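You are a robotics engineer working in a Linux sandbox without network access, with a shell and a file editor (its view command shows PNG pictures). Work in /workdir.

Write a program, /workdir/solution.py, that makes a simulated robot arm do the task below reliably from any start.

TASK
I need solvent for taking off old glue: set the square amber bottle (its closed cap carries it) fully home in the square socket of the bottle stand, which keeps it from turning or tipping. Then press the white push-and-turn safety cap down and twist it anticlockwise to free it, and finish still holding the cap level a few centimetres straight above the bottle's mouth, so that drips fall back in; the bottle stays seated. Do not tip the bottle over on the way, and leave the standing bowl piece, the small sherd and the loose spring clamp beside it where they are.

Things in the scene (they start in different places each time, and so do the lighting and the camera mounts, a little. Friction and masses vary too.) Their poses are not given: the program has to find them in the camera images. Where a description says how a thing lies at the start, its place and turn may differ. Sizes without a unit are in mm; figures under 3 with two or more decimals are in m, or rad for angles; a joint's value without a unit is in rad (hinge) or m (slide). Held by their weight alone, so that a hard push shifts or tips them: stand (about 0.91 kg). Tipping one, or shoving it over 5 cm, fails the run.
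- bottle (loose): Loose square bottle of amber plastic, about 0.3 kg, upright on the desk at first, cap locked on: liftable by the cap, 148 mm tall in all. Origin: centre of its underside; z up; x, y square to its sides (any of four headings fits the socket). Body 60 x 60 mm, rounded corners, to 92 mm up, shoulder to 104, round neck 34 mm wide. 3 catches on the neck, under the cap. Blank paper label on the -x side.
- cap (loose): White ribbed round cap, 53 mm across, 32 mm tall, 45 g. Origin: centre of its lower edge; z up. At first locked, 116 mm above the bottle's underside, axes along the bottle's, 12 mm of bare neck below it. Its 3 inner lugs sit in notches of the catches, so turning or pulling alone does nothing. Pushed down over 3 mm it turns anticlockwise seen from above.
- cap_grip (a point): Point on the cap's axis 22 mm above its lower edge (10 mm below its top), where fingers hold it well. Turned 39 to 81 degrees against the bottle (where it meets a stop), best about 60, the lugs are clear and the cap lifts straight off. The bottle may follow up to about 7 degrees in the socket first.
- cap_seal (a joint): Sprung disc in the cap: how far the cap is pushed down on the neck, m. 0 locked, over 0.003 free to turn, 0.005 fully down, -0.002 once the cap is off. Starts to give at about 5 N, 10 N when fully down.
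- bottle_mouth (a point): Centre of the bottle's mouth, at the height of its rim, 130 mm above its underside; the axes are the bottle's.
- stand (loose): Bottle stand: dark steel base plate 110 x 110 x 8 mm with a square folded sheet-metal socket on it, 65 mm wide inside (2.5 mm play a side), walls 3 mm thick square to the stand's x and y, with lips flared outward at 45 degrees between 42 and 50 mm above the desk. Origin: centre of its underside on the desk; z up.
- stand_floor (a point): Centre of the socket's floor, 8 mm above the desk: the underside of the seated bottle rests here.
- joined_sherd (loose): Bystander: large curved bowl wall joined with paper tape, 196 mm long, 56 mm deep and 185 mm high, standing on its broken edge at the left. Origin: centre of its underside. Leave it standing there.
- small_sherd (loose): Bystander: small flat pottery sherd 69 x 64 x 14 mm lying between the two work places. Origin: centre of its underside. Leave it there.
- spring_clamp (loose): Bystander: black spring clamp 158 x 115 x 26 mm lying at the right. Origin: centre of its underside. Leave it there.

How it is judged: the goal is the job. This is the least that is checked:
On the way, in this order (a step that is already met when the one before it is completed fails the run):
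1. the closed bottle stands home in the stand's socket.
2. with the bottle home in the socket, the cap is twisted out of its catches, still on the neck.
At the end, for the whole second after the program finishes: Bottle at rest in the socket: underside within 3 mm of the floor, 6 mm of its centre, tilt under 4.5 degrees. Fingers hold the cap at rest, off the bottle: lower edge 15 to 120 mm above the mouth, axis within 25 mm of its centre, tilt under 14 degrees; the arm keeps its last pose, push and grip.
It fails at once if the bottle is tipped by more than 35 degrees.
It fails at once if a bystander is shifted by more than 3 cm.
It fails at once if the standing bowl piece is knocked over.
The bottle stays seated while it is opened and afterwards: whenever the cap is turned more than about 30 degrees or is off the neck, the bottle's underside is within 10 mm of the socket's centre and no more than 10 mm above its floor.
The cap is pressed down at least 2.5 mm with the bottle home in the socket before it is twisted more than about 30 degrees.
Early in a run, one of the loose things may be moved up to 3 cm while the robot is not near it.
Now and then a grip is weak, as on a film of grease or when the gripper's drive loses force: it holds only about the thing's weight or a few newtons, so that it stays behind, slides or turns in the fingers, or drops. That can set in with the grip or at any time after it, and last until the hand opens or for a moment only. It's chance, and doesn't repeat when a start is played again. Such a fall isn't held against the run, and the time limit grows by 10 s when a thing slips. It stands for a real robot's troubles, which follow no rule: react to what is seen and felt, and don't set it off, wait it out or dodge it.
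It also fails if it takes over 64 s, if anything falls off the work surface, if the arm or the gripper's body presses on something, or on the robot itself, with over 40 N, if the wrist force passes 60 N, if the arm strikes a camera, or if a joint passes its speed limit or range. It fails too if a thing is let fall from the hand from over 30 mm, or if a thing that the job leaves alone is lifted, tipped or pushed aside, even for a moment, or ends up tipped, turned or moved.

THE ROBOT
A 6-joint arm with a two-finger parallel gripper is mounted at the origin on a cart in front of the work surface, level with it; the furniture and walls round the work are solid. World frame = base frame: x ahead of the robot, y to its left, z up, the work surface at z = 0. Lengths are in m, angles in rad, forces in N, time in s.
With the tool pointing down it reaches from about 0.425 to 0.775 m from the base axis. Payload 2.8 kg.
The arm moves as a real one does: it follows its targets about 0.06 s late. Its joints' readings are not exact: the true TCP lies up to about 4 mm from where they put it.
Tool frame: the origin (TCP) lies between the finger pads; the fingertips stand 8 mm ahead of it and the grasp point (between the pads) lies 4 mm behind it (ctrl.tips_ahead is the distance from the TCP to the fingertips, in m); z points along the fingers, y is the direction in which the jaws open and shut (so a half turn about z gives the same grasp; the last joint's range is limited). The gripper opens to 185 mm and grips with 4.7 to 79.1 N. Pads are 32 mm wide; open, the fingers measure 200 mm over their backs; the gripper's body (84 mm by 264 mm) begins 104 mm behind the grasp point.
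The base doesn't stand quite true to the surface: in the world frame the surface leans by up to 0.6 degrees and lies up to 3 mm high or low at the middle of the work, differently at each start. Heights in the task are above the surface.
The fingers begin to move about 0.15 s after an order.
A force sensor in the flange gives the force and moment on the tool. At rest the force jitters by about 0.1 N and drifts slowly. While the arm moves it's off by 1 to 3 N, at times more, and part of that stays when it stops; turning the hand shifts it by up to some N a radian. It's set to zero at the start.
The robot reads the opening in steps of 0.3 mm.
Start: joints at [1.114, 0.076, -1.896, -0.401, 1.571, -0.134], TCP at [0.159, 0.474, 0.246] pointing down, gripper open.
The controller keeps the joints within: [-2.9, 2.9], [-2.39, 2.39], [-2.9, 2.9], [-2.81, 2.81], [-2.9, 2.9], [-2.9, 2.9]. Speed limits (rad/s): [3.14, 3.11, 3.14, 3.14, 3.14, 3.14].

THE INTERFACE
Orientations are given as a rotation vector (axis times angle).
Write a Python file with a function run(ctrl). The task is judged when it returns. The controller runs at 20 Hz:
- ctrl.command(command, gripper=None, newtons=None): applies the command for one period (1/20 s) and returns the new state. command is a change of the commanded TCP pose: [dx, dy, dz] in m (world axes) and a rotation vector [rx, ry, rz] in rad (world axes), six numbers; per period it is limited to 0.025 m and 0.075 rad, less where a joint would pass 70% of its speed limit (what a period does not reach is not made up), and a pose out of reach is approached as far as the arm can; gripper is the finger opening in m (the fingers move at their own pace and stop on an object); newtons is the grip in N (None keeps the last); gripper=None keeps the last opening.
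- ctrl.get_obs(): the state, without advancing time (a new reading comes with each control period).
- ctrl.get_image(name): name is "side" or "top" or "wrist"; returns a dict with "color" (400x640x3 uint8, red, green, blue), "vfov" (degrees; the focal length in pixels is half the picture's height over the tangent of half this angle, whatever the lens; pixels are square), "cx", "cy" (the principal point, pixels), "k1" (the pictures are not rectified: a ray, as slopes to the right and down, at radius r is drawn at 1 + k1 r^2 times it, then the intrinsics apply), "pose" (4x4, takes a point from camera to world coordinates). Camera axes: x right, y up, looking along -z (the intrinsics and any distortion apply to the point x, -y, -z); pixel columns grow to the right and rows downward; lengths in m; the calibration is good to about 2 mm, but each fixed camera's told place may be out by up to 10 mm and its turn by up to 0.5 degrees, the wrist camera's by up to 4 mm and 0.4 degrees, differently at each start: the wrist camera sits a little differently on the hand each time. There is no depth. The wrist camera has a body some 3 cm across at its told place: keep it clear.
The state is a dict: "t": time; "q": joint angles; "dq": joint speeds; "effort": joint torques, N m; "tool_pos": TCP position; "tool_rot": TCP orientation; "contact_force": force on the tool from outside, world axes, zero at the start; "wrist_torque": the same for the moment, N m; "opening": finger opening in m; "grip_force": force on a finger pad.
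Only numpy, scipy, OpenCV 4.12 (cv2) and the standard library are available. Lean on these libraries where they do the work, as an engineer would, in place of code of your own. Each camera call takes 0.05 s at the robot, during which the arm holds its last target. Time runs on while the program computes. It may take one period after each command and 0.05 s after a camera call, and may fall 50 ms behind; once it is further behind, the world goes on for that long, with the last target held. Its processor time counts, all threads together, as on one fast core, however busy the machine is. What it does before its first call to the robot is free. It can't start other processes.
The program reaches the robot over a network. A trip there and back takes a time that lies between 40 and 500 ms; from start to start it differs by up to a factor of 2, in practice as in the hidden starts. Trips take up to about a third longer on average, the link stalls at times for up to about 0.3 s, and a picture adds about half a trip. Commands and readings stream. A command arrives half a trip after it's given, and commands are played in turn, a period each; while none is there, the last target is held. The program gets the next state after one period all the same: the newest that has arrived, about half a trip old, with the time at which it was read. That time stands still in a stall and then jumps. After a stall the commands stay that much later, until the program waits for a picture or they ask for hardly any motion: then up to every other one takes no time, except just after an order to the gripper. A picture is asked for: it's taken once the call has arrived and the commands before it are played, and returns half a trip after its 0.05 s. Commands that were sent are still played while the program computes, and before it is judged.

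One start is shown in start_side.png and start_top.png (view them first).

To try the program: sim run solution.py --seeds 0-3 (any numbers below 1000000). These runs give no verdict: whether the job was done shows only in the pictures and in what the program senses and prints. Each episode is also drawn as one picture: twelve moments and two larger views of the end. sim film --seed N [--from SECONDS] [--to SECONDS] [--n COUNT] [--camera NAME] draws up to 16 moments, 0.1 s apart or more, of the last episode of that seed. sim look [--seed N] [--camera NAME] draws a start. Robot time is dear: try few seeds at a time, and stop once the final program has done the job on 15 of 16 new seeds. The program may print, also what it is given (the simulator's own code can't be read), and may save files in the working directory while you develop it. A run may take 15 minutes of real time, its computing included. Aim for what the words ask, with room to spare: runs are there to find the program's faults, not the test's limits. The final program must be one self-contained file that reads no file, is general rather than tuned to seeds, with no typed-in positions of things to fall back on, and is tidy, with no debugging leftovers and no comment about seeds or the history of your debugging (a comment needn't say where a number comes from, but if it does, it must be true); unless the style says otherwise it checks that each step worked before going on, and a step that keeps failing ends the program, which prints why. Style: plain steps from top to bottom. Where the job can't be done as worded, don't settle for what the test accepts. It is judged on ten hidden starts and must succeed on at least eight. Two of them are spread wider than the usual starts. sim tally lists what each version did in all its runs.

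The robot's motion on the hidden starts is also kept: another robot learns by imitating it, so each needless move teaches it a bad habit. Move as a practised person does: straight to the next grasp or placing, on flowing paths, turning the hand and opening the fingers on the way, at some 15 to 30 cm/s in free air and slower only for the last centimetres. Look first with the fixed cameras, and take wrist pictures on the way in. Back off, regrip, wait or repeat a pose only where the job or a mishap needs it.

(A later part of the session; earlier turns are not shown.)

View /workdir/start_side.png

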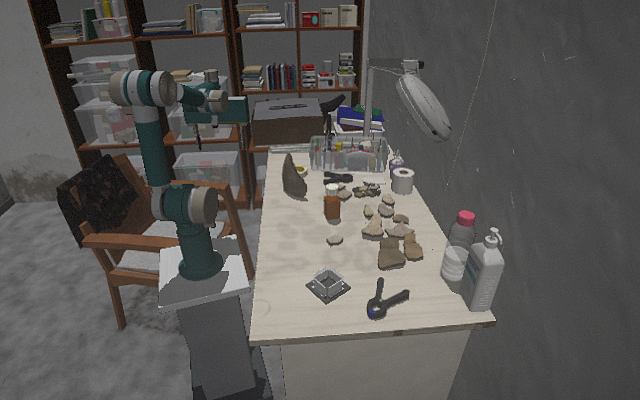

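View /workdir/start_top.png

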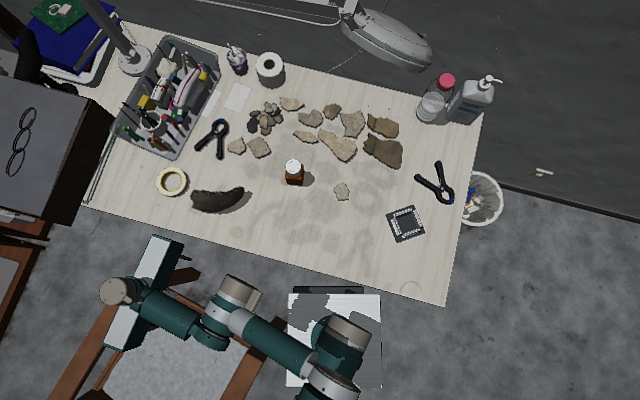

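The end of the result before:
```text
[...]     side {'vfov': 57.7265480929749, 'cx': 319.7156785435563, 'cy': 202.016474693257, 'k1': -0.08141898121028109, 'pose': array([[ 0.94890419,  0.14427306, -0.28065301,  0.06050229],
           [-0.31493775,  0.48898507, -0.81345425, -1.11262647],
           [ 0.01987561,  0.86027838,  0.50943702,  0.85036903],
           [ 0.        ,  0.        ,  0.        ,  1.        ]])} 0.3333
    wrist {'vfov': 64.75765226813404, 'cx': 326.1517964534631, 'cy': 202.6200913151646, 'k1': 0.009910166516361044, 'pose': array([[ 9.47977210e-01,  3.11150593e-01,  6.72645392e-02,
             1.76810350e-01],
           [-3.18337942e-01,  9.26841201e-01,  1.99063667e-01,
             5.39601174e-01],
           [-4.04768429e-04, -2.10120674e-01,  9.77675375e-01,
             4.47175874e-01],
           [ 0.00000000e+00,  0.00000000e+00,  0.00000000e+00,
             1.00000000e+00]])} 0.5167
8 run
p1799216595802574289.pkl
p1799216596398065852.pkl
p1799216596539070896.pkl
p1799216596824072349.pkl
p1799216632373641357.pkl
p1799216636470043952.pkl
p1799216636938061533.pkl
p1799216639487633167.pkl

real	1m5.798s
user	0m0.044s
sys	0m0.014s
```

```bash
cd /workdir; cat > util.py <<'E'
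import numpy as np, cv2, pickle, glob
from scipy.spatial.transform import Rotation as Rot
def proj(im,P):
    T=im['pose']; p=(np.asarray(P,float)-T[:3,3])@T[:3,:3]
    a=p[...,0]/-p[...,2]; b=p[...,1]/p[...,2]
    f=200/np.tan(np.radians(im['vfov'])/2); s=1+im['k1']*(a*a+b*b)
    return np.stack([im['cx']+f*a*s,im['cy']+f*b*s],-1)
def ortho(im,z=0,res=0.0015,x=(0.28,0.9),y=(-0.55,0.55)):
    X,Y=np.meshgrid(np.arange(x[1],x[0],-res),np.arange(y[1],y[0],-res),indexing='ij')
    uv=proj(im,np.stack([X,Y,0*X+z],-1)).astype(np.float32)
    return cv2.remap(im['color'],uv[...,0],uv[...,1],cv2.INTER_CUBIC)
E
python3 - <<'E'
from util import *
D=[pickle.load(open(f,'rb')) for f in sorted(glob.glob('data/p*.pkl'))]
o=[ortho(d['top']) for d in D]
cv2.imwrite('pics/o.png',np.vstack([np.hstack(o[i:i+2]) for i in range(0,8,2)])[...,::-1])
o=[cv2.resize(d['side']['color'][130:330,240:480],None,fx=2,fy=2,interpolation=cv2.INTER_CUBIC) for d in D]
cv2.imwrite('pics/s.png',np.vstack([np.hstack(o[i:i+4]) for i in range(0,8,4)])[...,::-1])
d=D[0];R=Rot.from_rotvec(d['obs']['tool_rot']).as_matrix();print(R)
print(R.T@(d['wrist']['pose'][:3,3]-d['obs']['tool_pos']),R.T@d['wrist']['pose'][:3,:3])
E
```

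View /workdir/pics/o.png

View /workdir/pics/s.png

```text
[[ 3.17218184e-01  9.48352197e-01 -8.56454144e-04]
 [ 9.48350632e-01 -3.17219234e-01 -1.74265253e-03]
 [-1.92433208e-03 -2.59417758e-04 -9.99998115e-01]]
[ 0.06789523 -0.00346159 -0.20160202] [[-1.17740455e-03  9.78077997e-01  2.08235553e-01]
 [ 9.99999296e-01  1.12065681e-03  3.90490247e-04]
 [ 1.48569329e-04  2.08235866e-01 -9.78078628e-01]]
```

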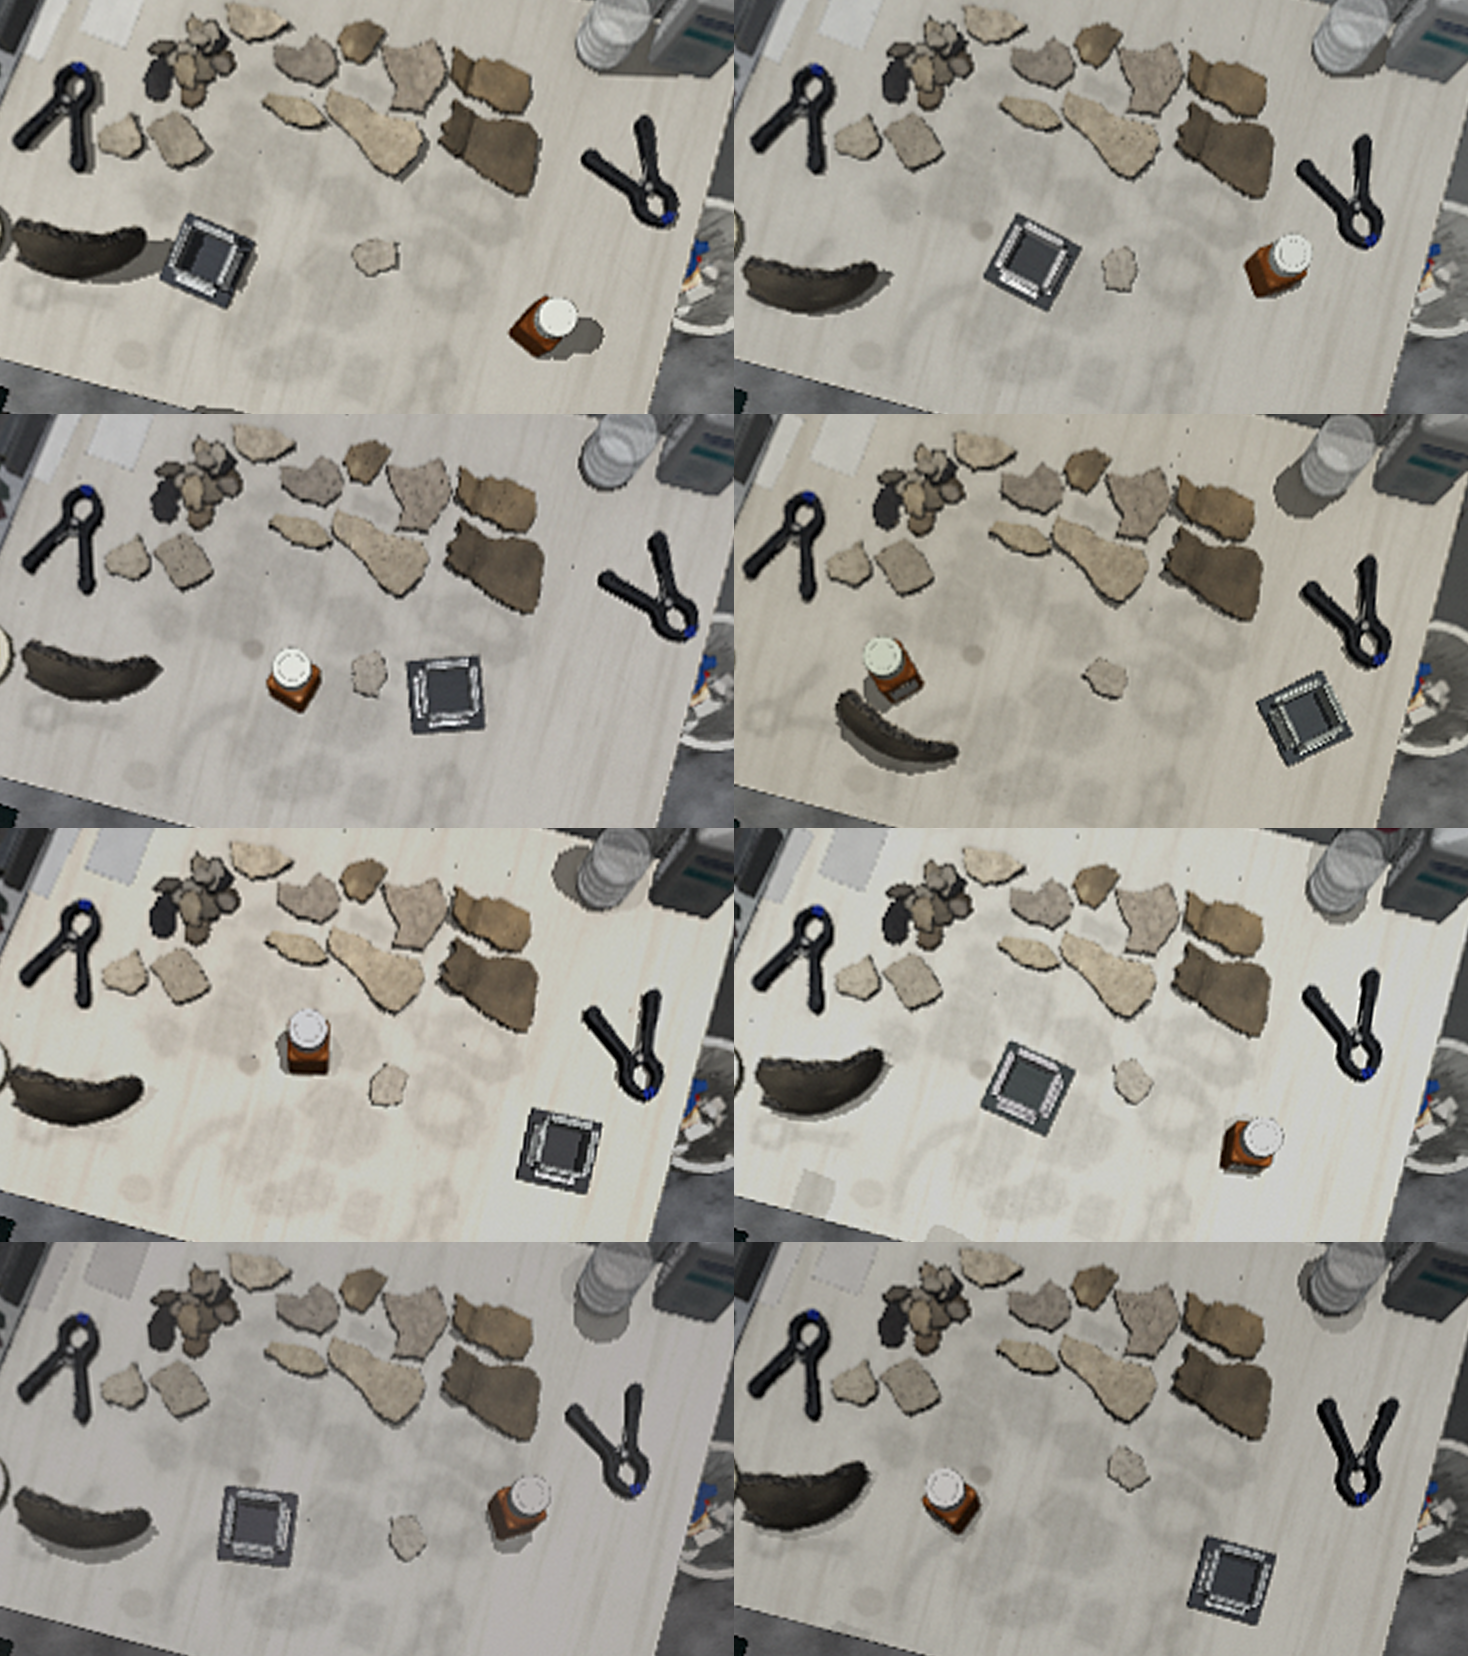

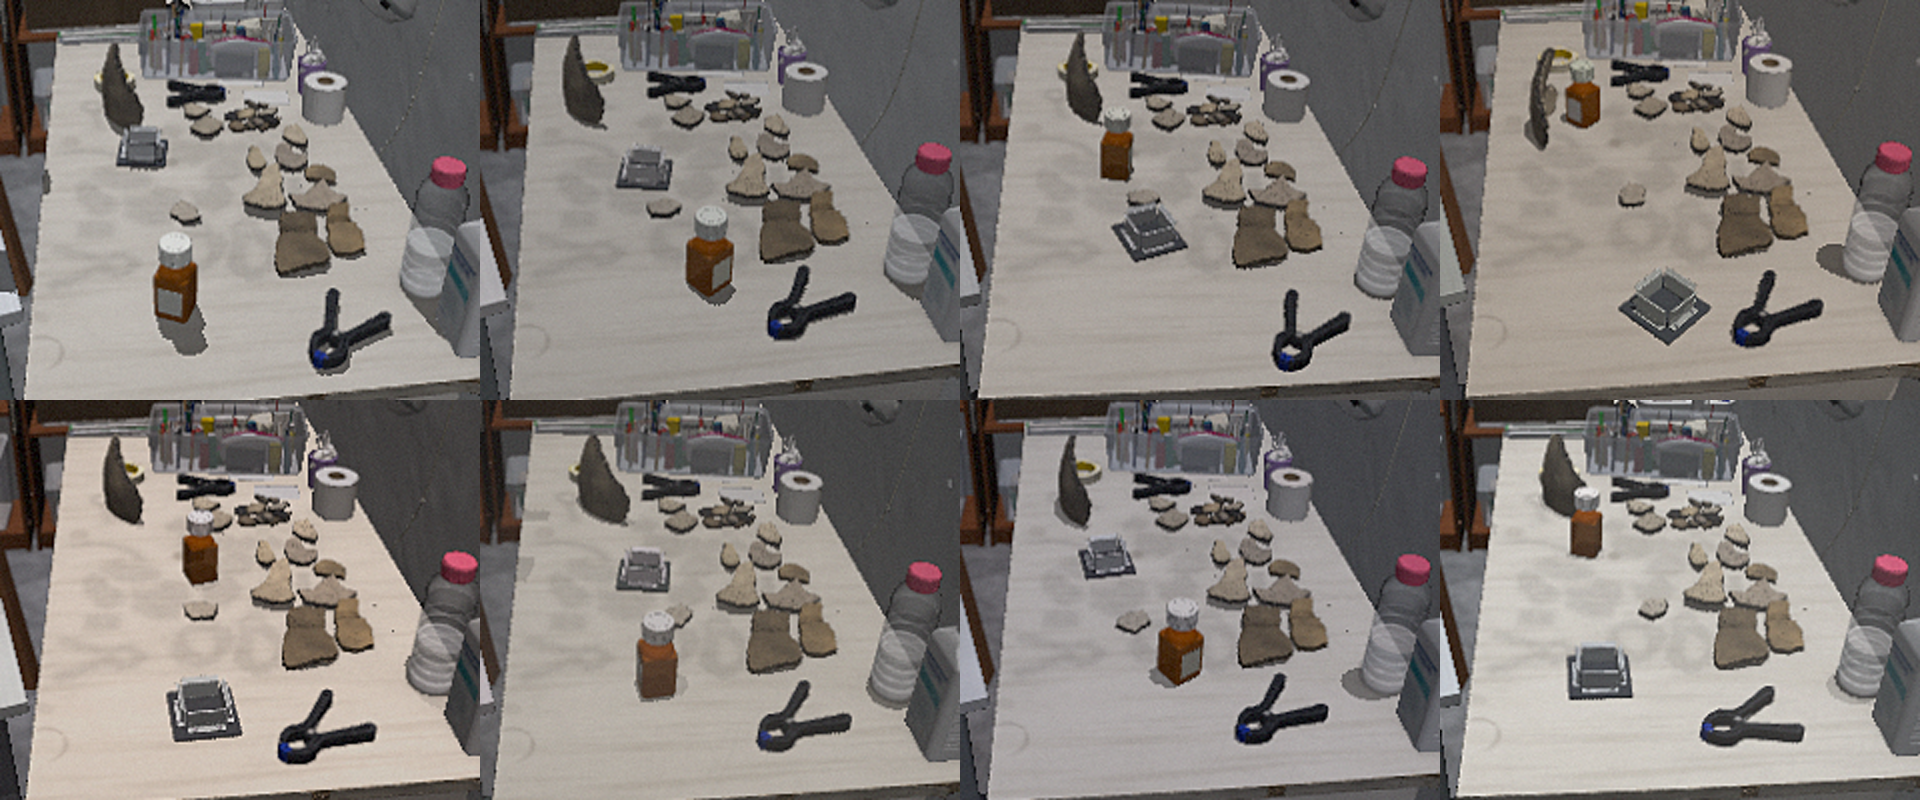

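```bash
cd /workdir; python3 - <<'E'
from util import *
D=[pickle.load(open(f,'rb')) for f in sorted(glob.glob('data/p*.pkl'))]
o=[d['wrist']['color'][190:330] for d in D]
cv2.imwrite('pics/w.png',np.vstack([np.hstack(o[i:i+2]) for i in range(0,8,2)])[...,::-1])
o=[]
for d in D:
    a=ortho(d['top'],res=.003,x=(.25,.9),y=(-.6,.6)).astype(np.float32)
    a=a/np.median(a[100:180,100:330].reshape(-1,3),0)
    amb=(a[...,0]-a[...,2])/(a[...,0]+a[...,2]+.05); rg=(a[...,0]-a[...,1])/(a[...,0]+a[...,1]+.05)
    o.append(np.hstack([amb*255,rg*400,a.mean(2)*200]).clip(0,255).astype(np.uint8))
cv2.imwrite('pics/o.png',np.vstack(o))
E
```

View /workdir/pics/o.png

View /workdir/pics/w.png

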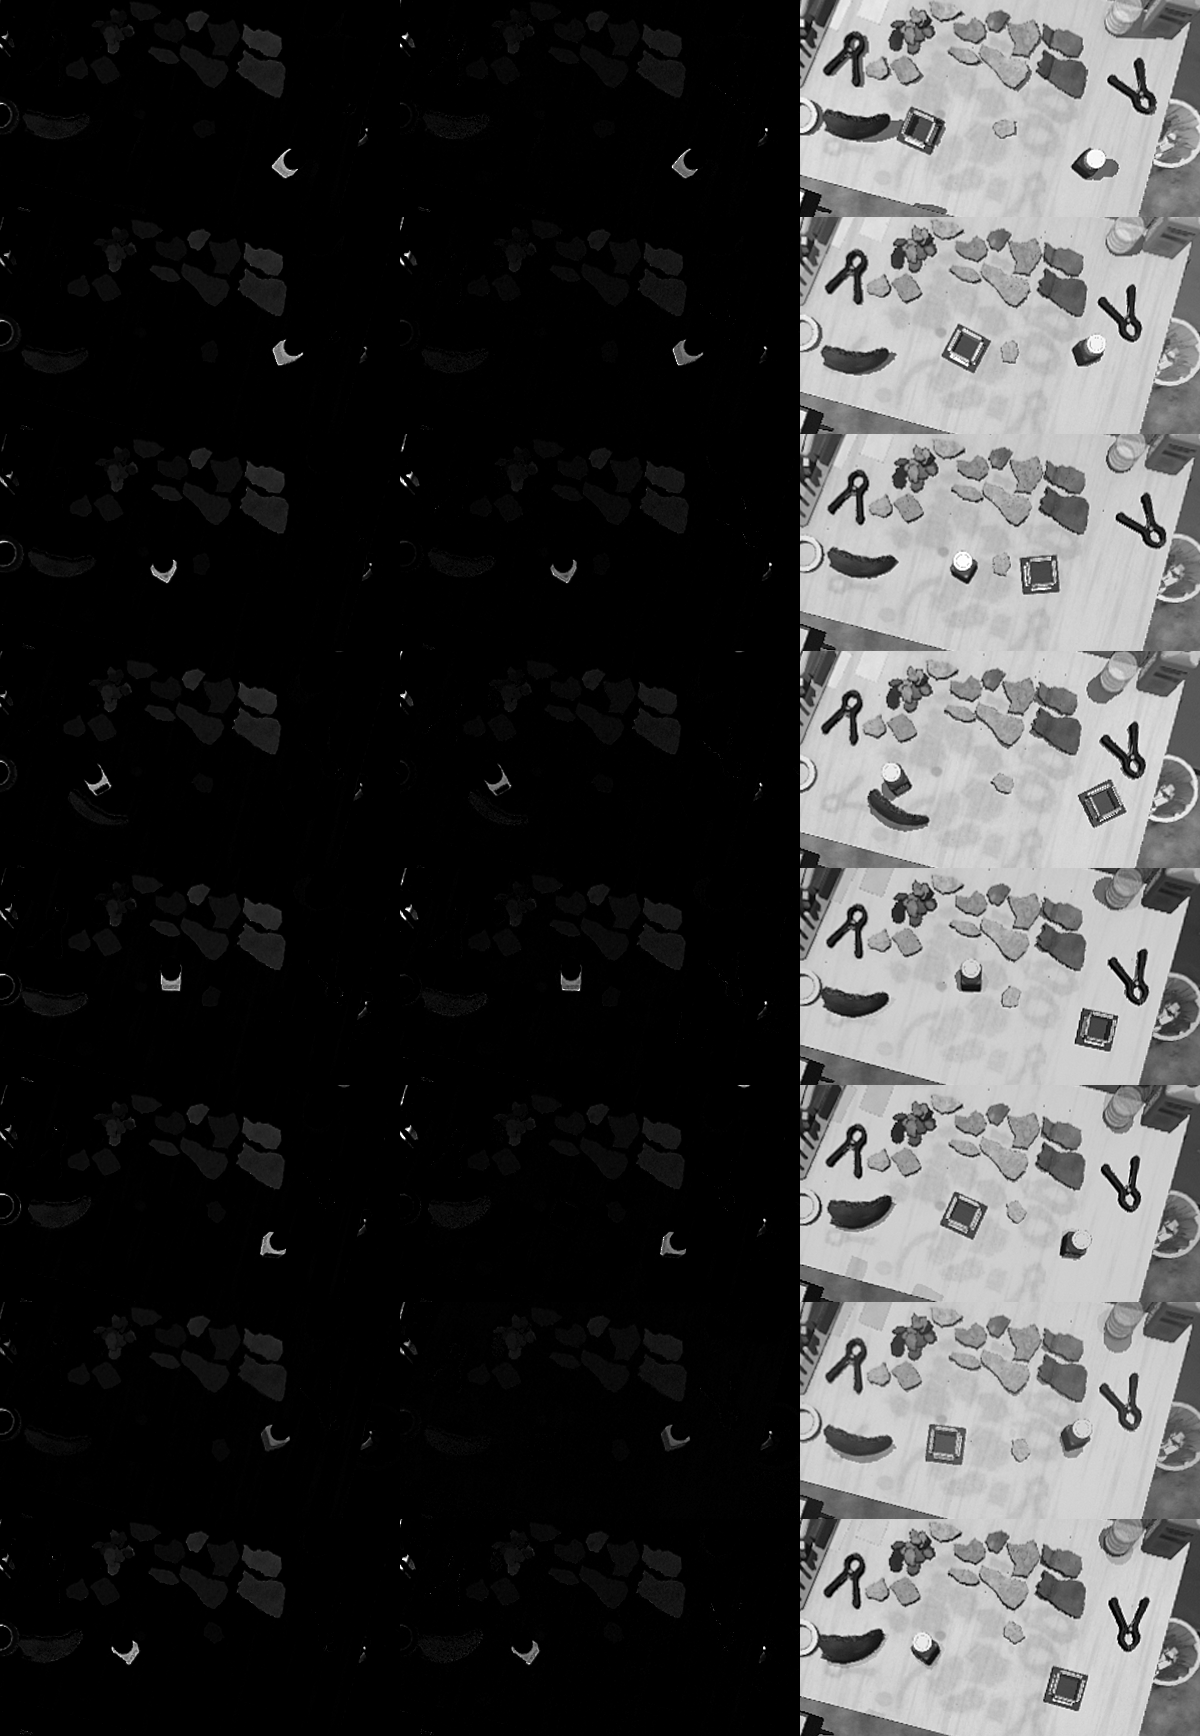

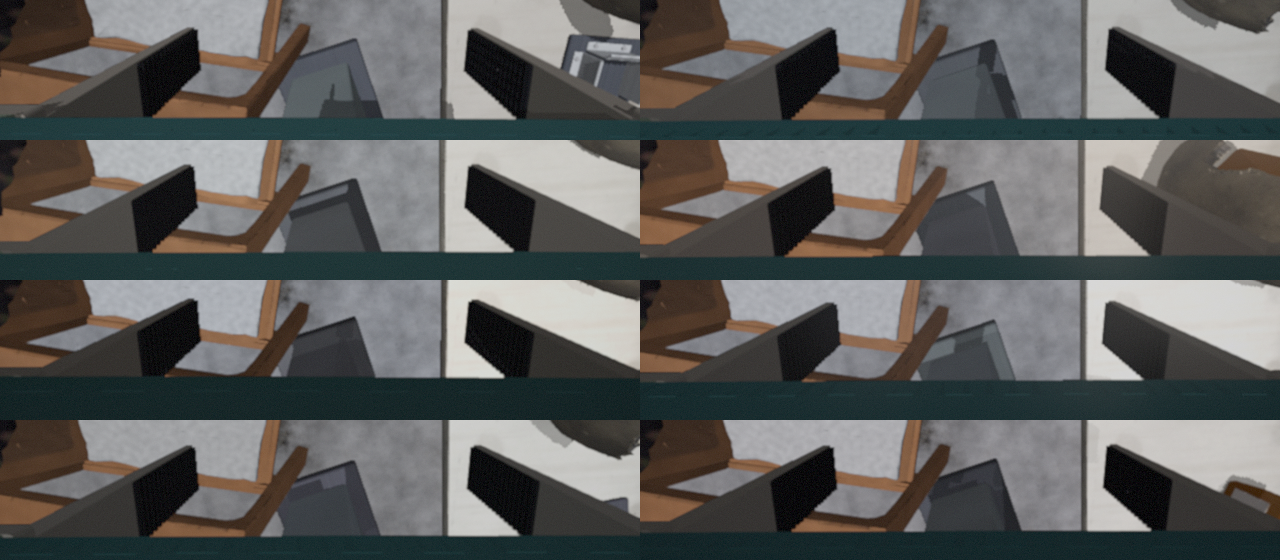

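```bash
cd /workdir; cat > coarse.py <<'E'
import numpy as np, cv2
from scipy.spatial.transform import Rotation as Rot
def proj(im,P):
    T=im['pose']; p=(np.asarray(P,float)-T[:3,3])@T[:3,:3]
    a=p[...,0]/-p[...,2]; b=p[...,1]/p[...,2]
    f=200/np.tan(np.radians(im['vfov'])/2); s=1+im['k1']*(a*a+b*b)
    return np.stack([im['cx']+f*a*s,im['cy']+f*b*s],-1)
RES=.003
GX,GY=np.meshgrid(np.arange(.30,.80,RES),np.arange(-.52,.52,RES),indexing='ij')
def plan(im,z):
    uv=proj(im,np.stack([GX,GY,0*GX+z],-1)).astype(np.float32)
    a=cv2.remap(im['color'],uv[...,0],uv[...,1],cv2.INTER_LINEAR).astype(np.float32)
    return a/np.median(a[::4,::4].reshape(-1,3),0)
def find_bottle(im):
    a=plan(im,.06)
    rg=(a[...,0]-a[...,1])/(a[...,0]+a[...,1]+.05)
    s=cv2.GaussianBlur(np.clip(rg-.08,0,.15),(0,0),.022/RES)
    i=np.unravel_index(s.argmax(),s.shape)
    return np.array([GX[i],GY[i]]),s.max()
def find_stand(im):
    g=plan(im,.015).mean(2)
    n=25;u,v=np.meshgrid(*[np.arange(-n,n+1)*RES]*2,indexing='ij')
    best=(-1,)
    for yaw in np.radians(np.arange(0,90,7.5)):
        r=np.maximum(abs(u*np.cos(yaw)+v*np.sin(yaw)),abs(v*np.cos(yaw)-u*np.sin(yaw)))
        t=np.interp(r,[.027,.033,.040,.046,.053,.058],[.35,.6,.6,.35,.35,1]).astype(np.float32)
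        s=cv2.matchTemplate(g,t,cv2.TM_CCOEFF_NORMED)
        i=np.unravel_index(s.argmax(),s.shape)
        if s[i]>best[0]: best=(s[i],GX[i[0]+n,0],GY[0,i[1]+n],yaw,s)
    return best
E
python3 - <<'E'
from util import *
from coarse import *
import time
D=[pickle.load(open(f,'rb')) for f in sorted(glob.glob('data/p*.pkl'))]
for d in D:
    t=time.time();b=find_bottle(d['top']);s=find_stand(d['top']);S=s[4].copy();i=np.unravel_index(S.argmax(),S.shape);cv2.circle(S,(int(i[1]),int(i[0])),20,0,-1)
    print(b,np.round(s[:4],3),S.max(),find_bottle(d['side']),time.time()-t)
E
cat coarse.py > probe2.py; cat >> probe2.py <<'E'
import pickle,time
def run(ctrl):
    o=ctrl.get_obs(); P=o['tool_pos'].copy(); R=Rot.from_rotvec(o['tool_rot']); log=[];ims=[]
    def pic(n,tag):
        im=ctrl.get_image(n); im['obs']=ctrl.get_obs(); im['tag']=tag; im['cmd']=(P.copy(),R.as_rotvec()); im['name']=n; ims.append(im); return im
    def go(p,yaw,T,g=None):
        nonlocal P,R
        R1=Rot.from_euler('z',yaw)*Rot.from_euler('x',np.pi); rv=(R1*R.inv()).as_rotvec(); d=np.array(p)-P; n=int(T*20);s0=0
        for k in range(1,n+1):
            s=(1-np.cos(np.pi*k/n))/2; o=ctrl.command(np.r_[d,rv]*(s-s0),gripper=g); log.append((P+d*s,o)); s0=s
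        P=np.array(p);R=R1
    top=pic('top','t');pic('side','s');pic('wrist','w0')
    b=find_bottle(top)[0]; s=find_stand(top)
    go([b[0]-.04,b[1],.245],0.3,3,.085);pic('wrist','b0');pic('wrist','b0b')
    go([b[0],b[1],.225],0.3,.6);pic('wrist','b1')
    go([s[1],s[2],.225],0.,2.5,.053);pic('wrist','s1');pic('wrist','s1b');pic('side','s2')
    pickle.dump((ims,log),open('/workdir/data/q%d.pkl'%(time.time_ns()),'wb'))
E
sim run probe2.py --seeds 0-3
```

```text
(array([ 0.39 , -0.232]), np.float32(0.06780232)) [0.707 0.507 0.239 1.178] 0.5387591 (array([ 0.408, -0.235]), np.float32(0.10673259)) 0.08806324005126953
(array([ 0.474, -0.232]), np.float32(0.07594908)) [0.755 0.504 0.104 1.047] 0.5753661 (array([ 0.48 , -0.238]), np.float32(0.1079057)) 0.05336499214172363
(array([0.468, 0.104]), np.float32(0.050426144)) [ 0.795  0.477 -0.115  0.131] 0.5310582 (array([0.498, 0.125]), np.float32(0.10935786)) 0.04342055320739746
(array([0.489, 0.296]), np.float32(0.041729804)) [ 0.836  0.441 -0.301  0.524] 0.5423971 (array([0.525, 0.299]), np.float32(0.12480653)) 0.04076695442199707
(array([0.537, 0.086]), np.float32(0.05949184)) [ 0.826  0.414 -0.286  1.309] 0.4922977 (array([0.564, 0.119]), np.float32(0.121287875)) 0.04040718078613281
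(array([ 0.408, -0.19 ]), np.float32(0.056163922)) [0.823 0.507 0.11  1.178] 0.56391674 (array([ 0.429, -0.199]), np.float32(0.08243601)) 0.03603959083557129
(array([ 0.48 , -0.205]), np.float32(0.026256079)) [0.867 0.471 0.164 1.44 ] 0.5629866 (array([ 0.498, -0.187]), np.float32(0.11810033)) 0.04230356216430664
(array([0.48 , 0.206]), np.float32(0.055242393)) [ 0.845  0.39  -0.193  1.309] 0.61395377 (array([0.504, 0.272]), np.float32(0.10793392)) 0.052060604095458984
seed 0: ran (9.37 s)
  peaks (forces smoothed over 0.04 s; joint_speed as a share of its limit): {'wrist_N': 0.98, 'joint_speed': 0.4}
seed 1: ran (9.14 s, 0.05 s of it while the program computed)
  peaks (forces smoothed over 0.04 s; joint_speed as a share of its limit): {'wrist_N': 1.13, 'joint_speed': 0.26}
seed 2: ran (9.06 s, 0.12 s of it while the program computed)
  peaks (forces smoothed over 0.04 s; joint_speed as a share of its limit): {'wrist_N': 0.97, 'joint_speed': 0.45}
seed 3: ran (9.0 s, 0.09 s of it while the program computed)
  peaks (forces smoothed over 0.04 s; joint_speed as a share of its limit): {'wrist_N': 0.93, 'joint_speed': 0.19}
seed 0 drawn, picture: /workdir/pics/film_12_0.png
seed 1 drawn, picture: /workdir/pics/film_12_1.png
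seed 2 drawn, picture: /workdir/pics/film_12_2.png
seed 3 drawn, picture: /workdir/pics/film_12_3.png
4 run
```

```bash
cd /workdir; python3 - <<'E'
from util import *
np.set_printoptions(precision=4,suppress=True,linewidth=170)
Q=[pickle.load(open(f,'rb')) for f in sorted(glob.glob('data/q*.pkl'))]
rows=[]
for ims,log in Q:
    rows.append(np.hstack([cv2.resize(im['color'][90:320,180:480],None,fx=2,fy=2,interpolation=cv2.INTER_CUBIC) for im in ims if im['tag'] in('b0','b1','s1')]))
    for im in ims:
        if im['name']=='wrist':
            R=Rot.from_rotvec(im['cmd'][1]).as_matrix();print(im['tag'],im['obs']['t'],im['obs']['tool_pos']-im['cmd'][0],R.T@(im['pose'][:3,3]-im['cmd'][0]),im['obs']['contact_force'],im['obs']['opening'])
cv2.imwrite('pics/w.png',np.vstack(rows)[...,::-1])
for p,o in Q[0][1][::3]: print(round(o['t'],3),p,o['tool_pos']-p,o['contact_force'],o['wrist_torque'],round(o['opening'],4))
E
```

View /workdir/pics/w.png

View /workdir/pics/film_12_1.png

```text
w0 0.4667 [0. 0. 0.] [ 0.0679 -0.0035 -0.2016] [ 0.1709  0.0881 -0.0056] 0.18450699999999998
b0 3.6333 [0.0001 0.0003 0.0007] [ 0.0676 -0.0042 -0.2023] [ 0.22   -1.2645 -0.7955] 0.08503899999999999
b0b 3.8083 [0.0001 0.0003 0.0007] [ 0.0678 -0.0038 -0.2024] [ 0.0376 -1.1392 -0.61  ] 0.08503899999999999
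b1 4.575 [ 0.0004  0.0005 -0.0003] [ 0.0675 -0.0041 -0.2015] [-0.0881 -1.3426  0.3596] 0.08503899999999999
s1 7.2333 [0.0003 0.0003 0.0009] [ 0.0678 -0.0041 -0.2026] [ 0.5286 -2.052  -0.4617] 0.053111
s1b 7.4083 [0.0003 0.0003 0.0008] [ 0.0678 -0.0039 -0.2026] [ 0.4507 -1.7831 -0.7912] 0.053111
w0 0.5167 [-0. -0. -0.] [ 0.0679 -0.0035 -0.2016] [-0.3157  0.0777 -0.0641] 0.18450699999999998
b0 3.7583 [0.0003 0.0004 0.0008] [ 0.0677 -0.0041 -0.2025] [-5.5135 -0.3939 -0.7301] 0.08503899999999999
b0b 3.9417 [0.0003 0.0004 0.0008] [ 0.0679 -0.0038 -0.2025] [-5.4082 -0.151  -0.525 ] 0.08503899999999999
b1 4.7333 [ 0.0006  0.0001 -0.0005] [ 0.0676 -0.0036 -0.2012] [-5.5878 -0.4928  0.4324] 0.08503899999999999
s1 7.425 [-0.0002 -0.0001  0.0009] [ 0.0673 -0.0045 -0.2027] [-7.1707  0.2208  0.2722] 0.053111
s1b 7.6167 [-0.0002  0.0002  0.0008] [ 0.0674 -0.0038 -0.2025] [-7.2075  0.6501  0.121 ] 0.053111
w0 0.6 [-0. -0. -0.] [ 0.0679 -0.0035 -0.2016] [-0.0214 -0.199   0.0684] 0.18450699999999998
b0 3.825 [-0.0001  0.0004  0.0008] [ 0.0672 -0.005  -0.2024] [ 5.6799 -4.4447 -0.2461] 0.08503899999999999
b0b 4.0417 [-0.0001  0.0005  0.0007] [ 0.0675 -0.0041 -0.2025] [ 5.8862 -4.1471 -0.2134] 0.08503899999999999
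b1 4.8667 [ 0.0004  0.0004 -0.0004] [ 0.0673 -0.0036 -0.2015] [ 5.4538 -5.0137 -0.1012] 0.08503899999999999
s1 7.5833 [0.0001 0.0009 0.0009] [ 0.0673 -0.0039 -0.2028] [ 7.4935 -7.449  -0.1944] 0.053111
s1b 7.7917 [0.0001 0.0007 0.0009] [ 0.0675 -0.0042 -0.2026] [ 7.3995 -7.18   -0.4456] 0.053111
w0 0.4667 [0. 0. 0.] [ 0.0679 -0.0035 -0.2016] [ 0.1986 -0.1591 -0.0108] 0.18450699999999998
b0 3.7667 [-0.0004  0.0007  0.0005] [ 0.0673 -0.0052 -0.2021] [-2.1246 -0.9091  0.0025] 0.08503899999999999
b0b 3.9417 [-0.0003  0.0007  0.0005] [ 0.0675 -0.0042 -0.2022] [-1.5202 -0.6776  0.3341] 0.08503899999999999
b1 4.7167 [ 0.0003  0.0003 -0.0003] [ 0.067  -0.0035 -0.2016] [-1.3128 -1.788   0.5241] 0.08503899999999999
s1 7.3917 [0.0001 0.0009 0.0011] [ 0.0671 -0.0038 -0.2032] [-2.8616 -1.5039 -0.0987] 0.053111
s1b 7.55 [0.     0.0007 0.001 ] [ 0.0675 -0.0042 -0.2028] [-2.4649 -1.5181  0.1018] 0.053111
0.517 [0.1586 0.4735 0.2457] [-0.0002  0.0002 -0.    ] [-0.1775 -0.0278 -0.3253] [ 0.0026 -0.0014  0.0067] 0.1845
0.667 [0.1613 0.4697 0.2457] [-0.0029  0.0041  0.0005] [-0.3087  0.5759 -0.4224] [ 0.0184  0.0521 -0.0075] 0.1845
0.817 [0.1673 0.4615 0.2457] [-0.006   0.0088  0.0017] [-0.2435  1.1731 -1.0153] [0.0352 0.0201 0.0043] 0.1685
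0.958 [0.1764 0.449  0.2457] [-0.009   0.0121  0.0008] [-0.3677  0.7003 -0.786 ] [ 0.0113  0.0288 -0.0017] 0.1424
1.117 [0.1884 0.4326 0.2456] [-0.0105  0.0147  0.0008] [ 1.042   0.8522 -1.7356] [ 0.0279  0.0155 -0.0015] 0.113
1.267 [0.203  0.4126 0.2456] [-0.0125  0.0177  0.0009] [-0.1535  0.7451  0.0646] [ 0.0242  0.0129 -0.0014] 0.0881
1.417 [0.2198 0.3896 0.2455] [-0.0143  0.0204  0.001 ] [ 0.4897  0.1111 -0.4359] [0.0123 0.0149 0.0042] 0.085
1.567 [0.2384 0.3641 0.2455] [-0.0155  0.023   0.0016] [-0.7117 -1.2569  0.0979] [ 0.0004  0.0216 -0.0062] 0.085
1.717 [0.2583 0.3367 0.2454] [-0.016   0.0253  0.0024] [ 1.3191 -0.4997  1.5958] [0.0035 0.008  0.    ] 0.085
1.867 [0.2791 0.3082 0.2454] [-0.0168  0.0261  0.0024] [ 0.491  -0.9732 -1.3227] [-0.0199  0.0105  0.001 ] 0.085
2.017 [0.3002 0.2792 0.2453] [-0.017   0.0264  0.0024] [-0.4852  1.1523  0.504 ] [-0.0201  0.0203 -0.0034] 0.085
2.167 [0.3212 0.2504 0.2453] [-0.0168  0.026   0.0025] [-0.9253 -0.0602 -0.6708] [-0.0336  0.02   -0.0034] 0.085
2.317 [0.3415 0.2226 0.2452] [-0.0161  0.0249  0.0025] [ 1.5642 -1.4741 -1.1025] [-0.0355  0.0031 -0.0086] 0.085
2.467 [0.3606 0.1964 0.2452] [-0.0157  0.023   0.0025] [ 0.0902 -0.9223 -0.0961] [-0.0313 -0.0154 -0.0157] 0.085
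2.617 [0.378  0.1725 0.2451] [-0.0171  0.0199  0.0004] [-0.3211 -0.7834 -2.26  ] [-0.0471  0.0205 -0.009 ] 0.085
2.767 [0.3934 0.1515 0.2451] [-0.0162  0.0172 -0.0004] [ 0.6039 -1.8953 -0.988 ] [-0.0345 -0.0224 -0.0063] 0.085
2.908 [0.4063 0.1338 0.2451] [-0.0147  0.0154 -0.0003] [-0.5973 -1.2035 -2.4676] [-0.0459 -0.0108 -0.0085] 0.085
3.058 [0.4163 0.12   0.245 ] [-0.0121  0.0119 -0.0003] [-0.771  -2.2467 -0.8939] [-0.0426  0.0019 -0.0046] 0.085
3.217 [0.4234 0.1103 0.245 ] [-0.0071  0.0079  0.0005] [ 0.4106 -2.9151  0.027 ] [-0.054  -0.0302 -0.0107] 0.085
3.367 [0.4273 0.105  0.245 ] [-0.0035  0.0044  0.0005] [-0.1333 -2.0029 -1.3537] [-0.0534 -0.0246 -0.006 ] 0.085
3.858 [0.4287 0.104  0.2447] [-0.0006  0.0003  0.001 ] [-0.4242 -1.1202 -0.5555] [-0.0206  0.0028 -0.0162] 0.085
4.0 [0.438 0.104 0.24 ] [-0.0086  0.0004  0.0057] [-0.2806 -1.8159  0.1609] [-0.0388  0.0546 -0.0172] 0.085
4.158 [0.4532 0.104  0.2324] [-0.013   0.0008  0.0084] [ 0.8049 -1.6122 -0.2367] [-0.0295  0.0339 -0.007 ] 0.085
4.308 [0.4653 0.104  0.2263] [-0.0101  0.0007  0.0055] [ 0.6223 -2.2218 -0.2895] [-0.0359 -0.0246 -0.0162] 0.085
4.625 [0.468  0.1038 0.225 ] [ 0.0004  0.0007 -0.0003] [-0.3011 -1.6474  0.0597] [-0.0401 -0.0059 -0.0155] 0.085
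4.775 [0.4681 0.1006 0.225 ] [ 0.0003  0.0036 -0.0002] [-0.5439 -1.3488 -0.8738] [-0.0055  0.0107 -0.0071] 0.085
4.917 [0.4684 0.0936 0.225 ] [0.0009 0.0072 0.0011] [-0.1887 -0.9491 -1.3374] [-0.0097  0.0039 -0.0074] 0.0706
5.075 [0.4689 0.0831 0.225 ] [0.0017 0.0098 0.0028] [ 2.1747 -1.9354 -0.1235] [-0.003  -0.0257 -0.0068] 0.054
5.225 [0.4694 0.0695 0.225 ] [0.0005 0.0123 0.0016] [ 0.3511 -2.5361 -0.6484] [-0.0042  0.0106 -0.0119] 0.0531
5.375 [0.4701 0.0532 0.225 ] [0.     0.0144 0.0012] [ 1.1105 -1.3062 -0.4772] [-0.0111  0.003  -0.0153] 0.0531
5.525 [0.4708 0.0348 0.225 ] [-0.0003  0.0161  0.001 ] [ 0.4959 -0.8575 -1.0233] [-0.0201 -0.0044 -0.0158] 0.0531
5.675 [0.4717 0.015  0.225 ] [-0.0004  0.0173  0.0009] [ 0.6686 -1.4248  0.5523] [-0.0283 -0.0064 -0.006 ] 0.0531
5.825 [ 0.4725 -0.0055  0.225 ] [-0.0005  0.0178  0.0009] [ 1.0883 -1.3104 -0.9631] [-0.0257 -0.0134 -0.0041] 0.0531
5.975 [ 0.4733 -0.026   0.225 ] [-0.0013  0.0179  0.0009] [ 1.0429 -0.414  -0.6002] [-0.0314 -0.0096 -0.0175] 0.0531
6.125 [ 0.4742 -0.0458  0.225 ] [-0.0025  0.0175  0.0002] [ 0.168  -2.7067 -1.3066] [-0.0266  0.0257 -0.0088] 0.0531
6.275 [ 0.4749 -0.0642  0.225 ] [-0.0013  0.0161  0.0006] [ 0.2568 -0.9542 -1.0501] [-0.0488 -0.0097 -0.015 ] 0.0531
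6.425 [ 0.4756 -0.0805  0.225 ] [-0.0005  0.0141  0.0008] [ 0.8464 -2.097  -1.1434] [-0.0589 -0.0093 -0.0171] 0.0531
6.575 [ 0.4761 -0.0941  0.225 ] [0.     0.0117 0.001 ] [ 0.1822 -1.3683 -0.002 ] [-0.0571 -0.0025 -0.0109] 0.0531
6.725 [ 0.4766 -0.1046  0.225 ] [0.0004 0.0089 0.0012] [ 0.942  -1.1633 -0.9288] [-0.0597 -0.0002 -0.01  ] 0.0531
6.875 [ 0.4769 -0.1116  0.225 ] [0.0005 0.0059 0.0012] [-0.0441 -1.9043 -0.9335] [-0.059  -0.0013 -0.0179] 0.0531
7.025 [ 0.477  -0.1148  0.225 ] [0.0003 0.0028 0.0009] [ 0.4891 -2.6661 -0.7443] [-0.0628 -0.0004 -0.0186] 0.0531
```

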